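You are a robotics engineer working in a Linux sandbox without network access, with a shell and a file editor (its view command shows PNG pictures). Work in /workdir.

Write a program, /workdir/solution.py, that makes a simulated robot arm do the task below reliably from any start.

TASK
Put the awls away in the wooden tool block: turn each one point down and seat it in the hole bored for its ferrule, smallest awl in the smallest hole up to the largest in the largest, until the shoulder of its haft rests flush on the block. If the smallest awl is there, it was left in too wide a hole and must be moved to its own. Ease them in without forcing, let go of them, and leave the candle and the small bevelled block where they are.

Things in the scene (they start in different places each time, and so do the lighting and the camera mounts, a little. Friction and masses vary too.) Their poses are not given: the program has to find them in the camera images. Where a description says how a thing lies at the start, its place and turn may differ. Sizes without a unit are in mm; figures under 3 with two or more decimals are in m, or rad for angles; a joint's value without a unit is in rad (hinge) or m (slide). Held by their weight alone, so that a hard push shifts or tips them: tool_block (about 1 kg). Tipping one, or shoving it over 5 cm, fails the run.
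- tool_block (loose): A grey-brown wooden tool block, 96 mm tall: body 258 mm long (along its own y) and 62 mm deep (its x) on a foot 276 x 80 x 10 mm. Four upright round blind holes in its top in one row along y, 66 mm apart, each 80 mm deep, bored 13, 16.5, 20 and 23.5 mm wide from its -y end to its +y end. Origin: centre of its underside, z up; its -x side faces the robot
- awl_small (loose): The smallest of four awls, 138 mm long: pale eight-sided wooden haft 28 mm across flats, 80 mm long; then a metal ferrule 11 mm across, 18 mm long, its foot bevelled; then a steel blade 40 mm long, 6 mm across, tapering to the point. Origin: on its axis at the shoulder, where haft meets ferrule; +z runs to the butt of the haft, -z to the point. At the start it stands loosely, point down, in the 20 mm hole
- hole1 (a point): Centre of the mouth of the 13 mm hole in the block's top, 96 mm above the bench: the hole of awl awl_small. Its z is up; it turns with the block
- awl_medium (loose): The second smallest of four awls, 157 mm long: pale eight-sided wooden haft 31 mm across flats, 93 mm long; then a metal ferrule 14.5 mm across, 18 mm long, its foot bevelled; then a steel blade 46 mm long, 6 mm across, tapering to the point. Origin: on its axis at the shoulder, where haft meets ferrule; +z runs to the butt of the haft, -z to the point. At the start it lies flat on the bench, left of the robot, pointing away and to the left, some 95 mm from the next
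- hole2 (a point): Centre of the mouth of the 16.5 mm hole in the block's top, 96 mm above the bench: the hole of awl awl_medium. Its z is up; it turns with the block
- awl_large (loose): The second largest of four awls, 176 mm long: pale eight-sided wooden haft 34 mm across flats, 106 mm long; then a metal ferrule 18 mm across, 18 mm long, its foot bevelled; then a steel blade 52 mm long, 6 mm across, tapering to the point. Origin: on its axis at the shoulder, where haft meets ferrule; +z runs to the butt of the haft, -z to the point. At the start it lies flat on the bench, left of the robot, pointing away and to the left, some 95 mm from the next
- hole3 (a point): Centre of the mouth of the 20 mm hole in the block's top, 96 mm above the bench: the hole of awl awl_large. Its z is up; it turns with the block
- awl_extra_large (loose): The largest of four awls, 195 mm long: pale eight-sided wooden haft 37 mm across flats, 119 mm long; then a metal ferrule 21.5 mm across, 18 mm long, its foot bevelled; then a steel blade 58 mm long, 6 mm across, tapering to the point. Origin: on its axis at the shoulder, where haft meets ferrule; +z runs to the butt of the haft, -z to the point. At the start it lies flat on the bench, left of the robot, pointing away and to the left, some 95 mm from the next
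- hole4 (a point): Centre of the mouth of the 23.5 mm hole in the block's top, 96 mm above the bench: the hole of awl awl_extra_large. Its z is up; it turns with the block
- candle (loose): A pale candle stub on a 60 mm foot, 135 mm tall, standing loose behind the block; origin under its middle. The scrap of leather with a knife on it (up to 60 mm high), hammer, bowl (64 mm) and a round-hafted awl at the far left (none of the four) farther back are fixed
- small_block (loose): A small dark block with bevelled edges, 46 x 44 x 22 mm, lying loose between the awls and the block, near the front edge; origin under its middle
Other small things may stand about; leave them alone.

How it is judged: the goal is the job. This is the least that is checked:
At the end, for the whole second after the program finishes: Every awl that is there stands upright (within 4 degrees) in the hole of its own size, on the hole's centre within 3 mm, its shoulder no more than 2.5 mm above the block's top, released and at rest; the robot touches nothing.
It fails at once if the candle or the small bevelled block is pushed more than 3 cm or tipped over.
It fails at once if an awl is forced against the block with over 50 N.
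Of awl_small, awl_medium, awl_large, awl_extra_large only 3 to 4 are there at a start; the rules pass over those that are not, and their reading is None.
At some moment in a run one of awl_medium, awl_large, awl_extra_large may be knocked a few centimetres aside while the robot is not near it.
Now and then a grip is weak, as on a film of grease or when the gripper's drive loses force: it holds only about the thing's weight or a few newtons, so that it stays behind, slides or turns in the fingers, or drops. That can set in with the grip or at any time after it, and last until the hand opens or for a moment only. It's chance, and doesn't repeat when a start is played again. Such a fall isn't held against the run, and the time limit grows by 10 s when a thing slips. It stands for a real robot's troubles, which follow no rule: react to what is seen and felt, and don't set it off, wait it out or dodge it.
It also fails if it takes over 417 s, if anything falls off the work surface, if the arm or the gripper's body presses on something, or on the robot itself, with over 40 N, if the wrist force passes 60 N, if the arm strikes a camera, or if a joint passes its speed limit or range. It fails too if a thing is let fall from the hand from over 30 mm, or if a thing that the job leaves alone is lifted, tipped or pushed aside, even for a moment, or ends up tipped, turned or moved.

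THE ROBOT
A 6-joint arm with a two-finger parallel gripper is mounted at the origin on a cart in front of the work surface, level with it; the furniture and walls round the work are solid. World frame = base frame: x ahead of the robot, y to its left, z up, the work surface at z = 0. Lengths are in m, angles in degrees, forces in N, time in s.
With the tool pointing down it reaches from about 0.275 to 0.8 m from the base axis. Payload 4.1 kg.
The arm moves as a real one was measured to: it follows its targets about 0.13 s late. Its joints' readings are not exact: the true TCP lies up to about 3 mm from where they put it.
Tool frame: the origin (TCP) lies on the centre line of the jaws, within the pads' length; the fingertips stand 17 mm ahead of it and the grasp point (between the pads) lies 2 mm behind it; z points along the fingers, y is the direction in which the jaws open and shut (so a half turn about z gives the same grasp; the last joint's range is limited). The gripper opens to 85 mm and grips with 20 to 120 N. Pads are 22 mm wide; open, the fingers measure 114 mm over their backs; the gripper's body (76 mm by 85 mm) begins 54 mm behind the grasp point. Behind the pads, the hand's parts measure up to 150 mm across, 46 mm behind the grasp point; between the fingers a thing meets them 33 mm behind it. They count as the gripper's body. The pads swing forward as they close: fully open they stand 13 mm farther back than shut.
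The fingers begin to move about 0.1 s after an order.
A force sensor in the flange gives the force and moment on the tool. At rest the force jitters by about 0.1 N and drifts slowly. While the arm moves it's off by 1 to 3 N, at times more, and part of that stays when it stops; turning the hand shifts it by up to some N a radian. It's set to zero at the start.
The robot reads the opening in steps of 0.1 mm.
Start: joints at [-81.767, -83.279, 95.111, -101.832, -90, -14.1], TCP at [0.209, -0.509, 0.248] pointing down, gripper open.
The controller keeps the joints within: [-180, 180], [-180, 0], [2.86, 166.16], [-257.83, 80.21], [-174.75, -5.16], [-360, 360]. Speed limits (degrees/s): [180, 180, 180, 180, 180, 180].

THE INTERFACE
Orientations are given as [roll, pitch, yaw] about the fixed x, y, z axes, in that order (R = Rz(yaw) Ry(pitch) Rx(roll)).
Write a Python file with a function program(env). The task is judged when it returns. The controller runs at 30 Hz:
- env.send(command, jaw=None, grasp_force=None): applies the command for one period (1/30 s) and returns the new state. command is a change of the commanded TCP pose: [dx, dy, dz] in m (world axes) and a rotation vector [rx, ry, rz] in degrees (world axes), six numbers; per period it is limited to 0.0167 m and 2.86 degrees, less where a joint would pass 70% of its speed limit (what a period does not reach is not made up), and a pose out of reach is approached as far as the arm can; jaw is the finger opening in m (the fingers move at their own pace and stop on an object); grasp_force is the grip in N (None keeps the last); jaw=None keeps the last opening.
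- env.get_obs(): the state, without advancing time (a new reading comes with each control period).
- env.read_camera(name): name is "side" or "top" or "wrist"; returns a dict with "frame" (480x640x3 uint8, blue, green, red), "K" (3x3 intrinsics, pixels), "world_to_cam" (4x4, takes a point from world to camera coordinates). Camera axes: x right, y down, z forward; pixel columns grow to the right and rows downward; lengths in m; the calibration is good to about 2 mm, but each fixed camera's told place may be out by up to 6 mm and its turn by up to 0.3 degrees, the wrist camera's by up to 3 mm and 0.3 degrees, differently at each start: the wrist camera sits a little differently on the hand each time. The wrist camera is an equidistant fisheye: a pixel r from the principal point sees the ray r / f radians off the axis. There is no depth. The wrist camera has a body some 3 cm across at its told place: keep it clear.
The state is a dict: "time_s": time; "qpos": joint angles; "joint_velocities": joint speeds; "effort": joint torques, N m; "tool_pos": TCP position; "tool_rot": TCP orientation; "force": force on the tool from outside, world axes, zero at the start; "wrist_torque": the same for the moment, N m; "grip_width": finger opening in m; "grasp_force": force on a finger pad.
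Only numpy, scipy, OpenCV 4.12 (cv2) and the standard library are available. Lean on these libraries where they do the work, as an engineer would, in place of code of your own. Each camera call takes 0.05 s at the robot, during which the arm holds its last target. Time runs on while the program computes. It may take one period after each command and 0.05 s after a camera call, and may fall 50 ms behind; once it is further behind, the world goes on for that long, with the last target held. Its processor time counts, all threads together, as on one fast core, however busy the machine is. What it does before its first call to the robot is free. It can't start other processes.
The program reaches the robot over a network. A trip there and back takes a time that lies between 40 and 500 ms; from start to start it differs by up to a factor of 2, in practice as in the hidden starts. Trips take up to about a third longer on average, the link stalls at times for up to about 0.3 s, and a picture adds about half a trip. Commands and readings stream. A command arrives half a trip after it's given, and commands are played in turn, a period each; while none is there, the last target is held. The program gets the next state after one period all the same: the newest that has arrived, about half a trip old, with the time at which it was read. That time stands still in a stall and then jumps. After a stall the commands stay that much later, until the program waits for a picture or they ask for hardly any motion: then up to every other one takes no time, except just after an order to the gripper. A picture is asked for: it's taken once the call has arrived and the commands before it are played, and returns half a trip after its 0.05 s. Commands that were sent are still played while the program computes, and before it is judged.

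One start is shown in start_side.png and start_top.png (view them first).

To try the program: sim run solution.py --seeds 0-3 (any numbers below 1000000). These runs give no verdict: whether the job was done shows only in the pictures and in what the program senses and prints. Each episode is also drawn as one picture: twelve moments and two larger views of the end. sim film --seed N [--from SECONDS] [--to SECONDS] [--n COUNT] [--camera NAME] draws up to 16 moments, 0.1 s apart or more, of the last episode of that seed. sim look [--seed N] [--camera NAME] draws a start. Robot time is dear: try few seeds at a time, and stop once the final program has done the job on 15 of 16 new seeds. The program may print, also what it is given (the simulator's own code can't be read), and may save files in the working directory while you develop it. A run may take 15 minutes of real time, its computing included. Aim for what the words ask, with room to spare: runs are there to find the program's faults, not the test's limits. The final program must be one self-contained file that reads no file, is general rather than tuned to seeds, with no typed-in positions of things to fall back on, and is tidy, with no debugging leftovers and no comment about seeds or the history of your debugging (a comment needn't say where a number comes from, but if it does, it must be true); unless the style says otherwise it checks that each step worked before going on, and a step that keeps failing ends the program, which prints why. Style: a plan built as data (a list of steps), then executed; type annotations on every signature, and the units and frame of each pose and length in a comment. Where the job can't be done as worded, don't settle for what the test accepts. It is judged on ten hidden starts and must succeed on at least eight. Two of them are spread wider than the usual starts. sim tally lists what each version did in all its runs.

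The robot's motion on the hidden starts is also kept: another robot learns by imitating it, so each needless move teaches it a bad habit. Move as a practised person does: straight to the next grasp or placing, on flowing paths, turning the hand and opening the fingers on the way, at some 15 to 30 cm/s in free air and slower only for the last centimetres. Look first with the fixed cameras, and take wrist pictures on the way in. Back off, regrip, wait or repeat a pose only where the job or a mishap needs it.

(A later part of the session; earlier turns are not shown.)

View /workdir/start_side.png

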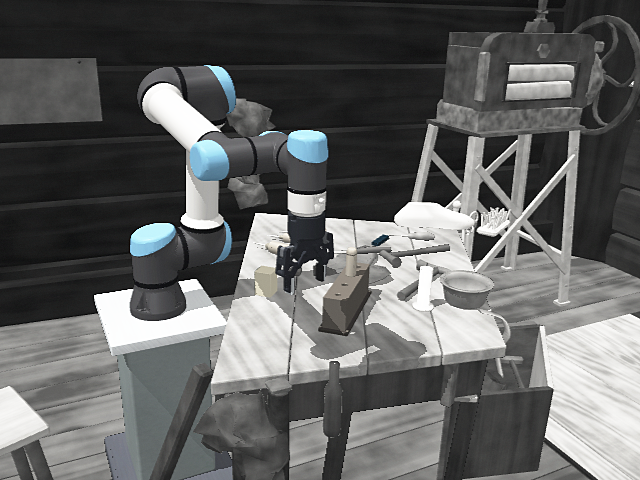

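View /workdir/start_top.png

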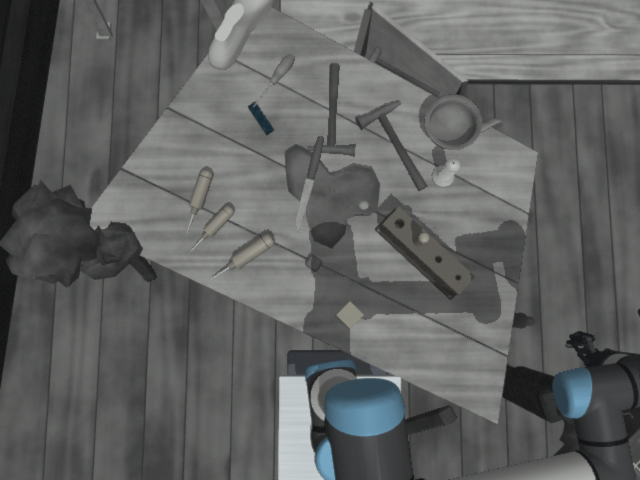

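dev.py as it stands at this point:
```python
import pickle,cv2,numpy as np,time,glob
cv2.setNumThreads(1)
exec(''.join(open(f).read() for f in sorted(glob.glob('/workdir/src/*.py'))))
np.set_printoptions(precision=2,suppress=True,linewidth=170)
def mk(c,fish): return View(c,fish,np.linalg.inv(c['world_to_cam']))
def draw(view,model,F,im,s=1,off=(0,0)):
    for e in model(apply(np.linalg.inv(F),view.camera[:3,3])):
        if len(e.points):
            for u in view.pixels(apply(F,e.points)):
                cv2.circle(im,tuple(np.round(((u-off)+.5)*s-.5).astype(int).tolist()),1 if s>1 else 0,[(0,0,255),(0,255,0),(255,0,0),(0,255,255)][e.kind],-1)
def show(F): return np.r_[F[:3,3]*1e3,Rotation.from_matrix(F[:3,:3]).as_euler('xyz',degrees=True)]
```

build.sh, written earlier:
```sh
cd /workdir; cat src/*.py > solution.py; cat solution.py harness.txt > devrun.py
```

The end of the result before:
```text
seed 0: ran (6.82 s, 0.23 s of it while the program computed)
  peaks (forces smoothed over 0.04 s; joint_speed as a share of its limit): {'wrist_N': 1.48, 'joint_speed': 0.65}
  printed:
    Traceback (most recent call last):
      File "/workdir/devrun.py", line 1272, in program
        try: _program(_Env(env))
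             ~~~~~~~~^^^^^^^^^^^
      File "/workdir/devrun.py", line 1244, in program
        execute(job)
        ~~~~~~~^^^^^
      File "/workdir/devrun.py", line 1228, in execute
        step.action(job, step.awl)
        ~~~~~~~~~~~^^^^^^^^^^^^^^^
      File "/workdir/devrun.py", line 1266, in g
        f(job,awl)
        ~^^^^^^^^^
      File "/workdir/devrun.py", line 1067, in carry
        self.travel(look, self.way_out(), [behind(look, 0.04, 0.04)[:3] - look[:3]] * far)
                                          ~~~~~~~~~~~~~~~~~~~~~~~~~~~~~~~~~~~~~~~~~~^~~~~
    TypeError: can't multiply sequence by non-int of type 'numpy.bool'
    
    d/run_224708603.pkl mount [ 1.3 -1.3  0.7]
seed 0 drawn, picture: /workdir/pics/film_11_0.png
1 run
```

```bash
cd /workdir; sed -i 's/\] \* far/] if far else []/' src/e_job.py; sh build.sh; wc -l src/*; sim run devrun.py --seeds 0
```

```text
  103 src/a_head.py
  359 src/b_vision.py
  209 src/c_plan.py
  135 src/d_arm.py
  442 src/e_job.py
 1248 total
seed 0: ran (42.19 s, 0.84 s of it while the program computed)
  peaks (forces smoothed over 0.04 s; joint_speed as a share of its limit): {'wrist_N': 25.42, 'joint_speed': 0.65}
  printed:
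      seat 0 dz 1.5 rpy [ 180.    46.3 -215.2] t 10.3667
         offset [-1.8 -0.8  1.3] block [ 494.1 -248.9   -1.8]
      seat 2 dz 0.8 rpy [ 179.5   55.4 -215.1] t 22.9417
         offset [-0.2 -0.9  0.7] block [ 4.926e+02 -2.486e+02 -3.000e-01]
      seat 3 dz 0.8 rpy [ 179.7   55.4 -215.3] t 35.3583
    36.2 s, release (extra large awl): it does not stand home
    38.1 s, recover (extra large awl): met something on the way
    Seated: small awl, large awl, extra large awl
    d/run_224791406.pkl mount [ 1.3 -1.3  0.7]
seed 0 drawn, picture: /workdir/pics/film_12_0.png
1 run
```

```bash
cd /workdir; cat > ana.py <<'E'
from dev import *
import sys
LOG,PICS,FITS,EV=pickle.load(open(sys.argv[1],'rb'))
mode=sys.argv[2]
if mode=='ev':
    print([(e[0],e[1],round(e[3],1)) for e in EV])
    for i,(n,p,o,k) in enumerate(PICS):
        print(i,n,round(o['time_s'],2),[(f[1][:3],round(f[2],2)) for f in FITS if f[0]==i][:22])
if mode=='pics':
    ims=[]
    for i in map(int,sys.argv[3:]):
        n,p,o,k=PICS[i];im=p['frame'].copy()
        for f in FITS:
            if f[0]==i and f[1][:3]!='pad':
                v=View(p,True,f[5])
                if any(g[0]==i and g[1]==f[1] and g[2]>f[2] and np.linalg.norm((g[4]-f[4])[:3,3])<.02 for g in FITS): continue
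                for pts,kind in f[6]:
                    if len(pts):
                        for u in v.pixels(apply(f[4],pts)): cv2.circle(im,tuple(np.round(u).astype(int).tolist()),1,[(0,0,255),(0,255,0),(255,0,0),(0,255,255)][kind],-1)
        ims.append(cv2.putText(im,str(i),(5,470),0,1,(0,255,255),2))
    while len(ims)%3: ims.append(ims[0]*0)
    cv2.imwrite('m.png',np.vstack([np.hstack(ims[k:k+3]) for k in range(0,len(ims),3)]))
if mode=='log':
    t0,t1,st=float(sys.argv[3]),float(sys.argv[4]),int(sys.argv[5])
    P=LOG[0][2]['tool_pos']+np.cumsum([l[0][:3] for l in LOG],0)
    for i,(c,j,o) in enumerate(LOG):
        if t0<=o['time_s']<=t1 and i%st==0: print(round(o['time_s'],2),'cmdz %.1f'%(P[i,2]*1e3),o['tool_pos']*1e3,o['force'].round(1),'w %.1f g %.0f'%(o['grip_width']*1e3,o['grasp_force']))
E
f=d/run_224791406.pkl; python3 ana.py $f ev; python3 ana.py $f log 8.3 11 3;  python3 ana.py $f log 33 38.5 3; python3 ana.py $f pics 2 3 5 6 7 9 10 11 12
```

View /workdir/m.png

View /workdir/pics/film_12_0.png

```text
[('approach', 0, 0.0), ('grip', 0, 3.6), ('carry', 0, 5.3), ('seat', 0, 6.9), ('release', 0, 10.4), ('approach', 2, 11.3), ('grip', 2, 14.7), ('carry', 2, 16.1), ('seat', 2, 19.3), ('release', 2, 22.9), ('approach', 3, 23.9), ('grip', 3, 27.2), ('carry', 3, 28.8), ('seat', 3, 31.8), ('release', 3, 35.4)]
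0 wrist 0.27 []
1 top 0.68 []
2 wrist 3.63 [('pad', 0.85), ('blo', 0.92), ('awl', 0.94), ('awl', 0.91), ('awl', 0.96)]
3 wrist 6.92 [('awl', 0.92), ('blo', 0.91)]
4 top 10.81 []
5 wrist 11.27 [('blo', 0.93), ('awl', 0.99), ('awl', 0.99), ('awl', 0.94)]
6 wrist 14.66 [('awl', 1.0)]
7 wrist 19.33 [('awl', 0.93), ('blo', 0.93)]
8 top 23.42 []
9 wrist 23.91 [('blo', 0.83), ('awl', 0.67), ('awl', 0.68), ('awl', 0.68)]
10 wrist 27.22 [('awl', 0.99)]
11 wrist 31.82 [('awl', 0.95), ('blo', 0.84)]
12 wrist 36.18 [('blo', 0.82), ('awl', 0.48), ('awl', 0.47), ('awl', 0.56), ('awl', 0.52), ('awl', 0.62), ('awl', 0.5)]
13 top 39.28 []
14 wrist 40.22 [('blo', 0.77), ('awl', 0.87), ('awl', 0.91), ('awl', 0.76)]
15 top 40.67 []
8.39 cmdz 164.7 [ 436.27 -329.52  168.58] [ -0.8 -10.8   4.2] w 27.5 g 33
8.5 cmdz 164.1 [ 436.27 -329.52  167.68] [  0.3 -10.    3.6] w 27.5 g 33
8.59 cmdz 163.1 [ 436.27 -329.52  166.55] [ -0.1 -10.2   3. ] w 27.5 g 33
8.69 cmdz 161.6 [ 436.26 -329.51  165.27] [ -0.5 -10.4   3.3] w 27.5 g 33
8.78 cmdz 160.8 [ 436.26 -329.51  164.54] [  0.5 -10.1   3.2] w 27.5 g 33
8.9 cmdz 159.9 [ 436.27 -329.51  163.57] [ -0.4 -10.2   3.1] w 27.5 g 33
8.99 cmdz 158.9 [ 436.27 -329.5   162.47] [ -0.5 -10.6   4.2] w 27.5 g 33
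9.09 cmdz 157.7 [ 436.27 -329.5   161.35] [ -1.2 -10.6   3.6] w 27.5 g 33
9.19 cmdz 156.7 [ 436.27 -329.49  160.43] [ -0.5 -10.9   3.8] w 27.5 g 33
9.29 cmdz 155.8 [ 436.27 -329.49  159.46] [  0.2 -10.3   3.5] w 27.5 g 33
9.4 cmdz 154.7 [ 436.27 -329.5   158.34] [ -0.3 -10.1   3.5] w 27.5 g 33
9.45 cmdz 153.8 [ 436.27 -329.49  157.76] [ -0.4 -10.    3.3] w 27.5 g 33
9.57 cmdz 152.8 [ 436.27 -329.49  156.51] [ -0.3 -10.2   3.2] w 27.5 g 33
9.69 cmdz 151.8 [ 436.26 -329.49  155.38] [ -0.1 -10.5   3.4] w 27.5 g 33
9.78 cmdz 150.8 [ 436.27 -329.5   154.56] [ -0.4 -10.8   3.3] w 27.5 g 33
9.89 cmdz 149.8 [ 436.27 -329.49  153.42] [ -1.  -10.7   3.8] w 27.5 g 33
9.99 cmdz 148.7 [ 436.26 -329.5   152.35] [ -0.8 -10.3   3.7] w 27.5 g 33
10.09 cmdz 147.5 [ 436.27 -329.48  151.28] [-0.3 -9.7  3.9] w 27.5 g 33
10.18 cmdz 146.7 [ 436.27 -329.5   150.43] [ 0.1 -9.6  3.3] w 27.5 g 33
10.29 cmdz 145.6 [ 436.3  -329.52  149.35] [ -0.3 -10.    7.5] w 27.5 g 34
10.39 cmdz 149.3 [ 436.58 -329.72  149.09] [-2.9 -6.5 16.3] w 27.5 g 35
33.03 cmdz 176.2 [ 545.37 -164.98  181.1 ] [-0.9 -9.8  2.5] w 36.4 g 30
33.13 cmdz 175.4 [ 545.34 -164.97  178.06] [ 0.2 -9.2  1.9] w 36.4 g 30
33.24 cmdz 173.9 [ 545.34 -164.96  176.48] [  0.2 -10.    2.5] w 36.4 g 30
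33.33 cmdz 172.4 [ 545.34 -164.97  176.08] [-0.2 -9.8  2.7] w 36.4 g 30
33.43 cmdz 171.9 [ 545.36 -164.97  175.67] [  0.1 -10.2   3.8] w 36.4 g 30
33.5 cmdz 171.1 [ 545.36 -164.96  174.94] [-0.5 -9.2  3.1] w 36.4 g 30
33.62 cmdz 169.9 [ 545.35 -164.96  173.16] [-0.5 -8.9  2.5] w 36.4 g 30
33.73 cmdz 168.4 [ 545.35 -164.96  172.07] [-0.8 -9.5  3.1] w 36.4 g 30
33.83 cmdz 167.6 [ 545.35 -164.96  171.35] [ 0.1 -9.9  3. ] w 36.4 g 30
33.94 cmdz 166.8 [ 545.36 -164.96  170.34] [ -0.5 -10.3   3.2] w 36.4 g 30
34.04 cmdz 165.7 [ 545.36 -164.96  169.05] [ -0.  -10.3   3.4] w 36.4 g 30
34.13 cmdz 164.5 [ 545.35 -164.96  167.98] [ -0.9 -10.3   3. ] w 36.4 g 30
34.23 cmdz 163.6 [ 545.35 -164.96  167.13] [ -0.4 -10.1   2.8] w 36.4 g 30
34.33 cmdz 162.5 [ 545.35 -164.96  166.17] [-0.1 -9.9  2.4] w 36.4 g 30
34.42 cmdz 161.4 [ 545.35 -164.96  165.25] [ -0.6 -10.7   3.1] w 36.4 g 30
34.52 cmdz 160.6 [ 545.35 -164.96  164.13] [-0.2 -9.9  3.7] w 36.4 g 30
34.62 cmdz 159.3 [ 545.35 -164.96  163.03] [-0.7 -9.7  3.4] w 36.4 g 30
34.73 cmdz 158.3 [ 545.35 -164.96  161.93] [ -0.4 -10.    3.6] w 36.4 g 30
34.83 cmdz 157.4 [ 545.36 -164.96  160.99] [-0.3 -9.7  3.7] w 36.4 g 30
34.94 cmdz 156.2 [ 545.36 -164.96  159.82] [ -0.1 -10.    2.1] w 36.4 g 30
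35.03 cmdz 155.1 [ 545.36 -164.96  158.78] [-0.5 -9.6  2.2] w 36.4 g 30
35.13 cmdz 154.1 [ 545.35 -164.97  157.76] [  0.3 -10.    2.3] w 36.4 g 30
35.23 cmdz 153.1 [ 545.36 -164.96  156.77] [-0.3 -9.9  3.2] w 36.4 g 30
35.33 cmdz 152.2 [ 545.47 -165.03  156.04] [-2.3 -9.3  9.5] w 36.4 g 31
35.43 cmdz 156.0 [ 545.67 -165.17  155.84] [-2.8 -9.3 15.8] w 36.4 g 31
35.53 cmdz 156.0 [ 545.86 -165.29  155.66] [-4.3 -8.9 22.3] w 36.4 g 32
35.64 cmdz 156.0 [ 546.01 -165.37  155.62] [-5.  -7.4 23.9] w 36.4 g 32
35.73 cmdz 156.0 [ 545.67 -165.14  156.02] [-1.1 -9.9  4.9] w 37.7 g 0
36.36 cmdz 156.1 [ 545.41 -165.    156.04] [ -1.  -10.1   4.6] w 51.1 g 0
36.47 cmdz 156.0 [ 545.41 -165.    156.04] [ -1.1 -10.4   4.8] w 51.1 g 0
36.56 cmdz 156.0 [ 545.41 -165.    156.04] [ -0.9 -10.3   4.5] w 51.1 g 0
36.67 cmdz 156.0 [ 545.41 -164.99  156.05] [ -1.4 -10.3   4.6] w 51.1 g 0
36.76 cmdz 156.0 [ 545.41 -165.    156.05] [ -1.  -10.3   5. ] w 51.1 g 0
36.87 cmdz 152.2 [ 545.41 -164.99  156.04] [ -1.6 -10.5   4.7] w 51.1 g 0
36.96 cmdz 153.1 [ 545.41 -164.99  156.05] [ -1.1 -10.2   5.1] w 51.1 g 0
37.04 cmdz 154.1 [ 545.41 -164.99  156.05] [ -1.3 -10.5   4.6] w 51.1 g 0
37.15 cmdz 155.1 [ 545.46 -165.    155.19] [ -1.4 -10.4   5.2] w 51.1 g 0
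37.25 cmdz 156.2 [ 545.39 -165.    153.3 ] [ -0.5 -10.9   4.3] w 51.1 g 0
37.35 cmdz 157.4 [ 545.39 -164.99  153.54] [ -0.6 -10.7   4.6] w 51.1 g 0
37.46 cmdz 158.3 [ 545.41 -165.    154.49] [ -0.1 -10.9   4.7] w 51.1 g 0
37.55 cmdz 159.3 [ 545.41 -165.    155.41] [ -0.1 -10.7   3.7] w 51.1 g 0
37.63 cmdz 160.6 [ 545.41 -165.    156.37] [ -0.3 -10.9   3.5] w 51.1 g 0
37.73 cmdz 161.4 [ 545.42 -165.    157.33] [ -0.7 -10.7   4.3] w 51.1 g 0
37.85 cmdz 162.5 [ 545.41 -165.    158.58] [ -0.9 -10.3   4.3] w 51.1 g 0
37.96 cmdz 163.6 [ 545.41 -165.    159.78] [ -0.2 -10.    3.6] w 51.1 g 0
38.06 cmdz 164.5 [ 545.42 -165.    160.88] [-0.9 -9.2  3.3] w 51.1 g 0
38.15 cmdz 165.0 [ 545.41 -165.    161.77] [ -0.6 -10.6   3.5] w 51.1 g 0
38.27 cmdz 168.6 [ 545.41 -165.01  162.95] [  0.5 -10.4   3.1] w 51.1 g 0
38.36 cmdz 177.6 [ 545.41 -165.    163.82] [  0.1 -10.2   4.1] w 51.1 g 0
38.46 cmdz 193.2 [ 545.3  -164.89  164.57] [  0.2 -10.2   3.8] w 51.1 g 0
```

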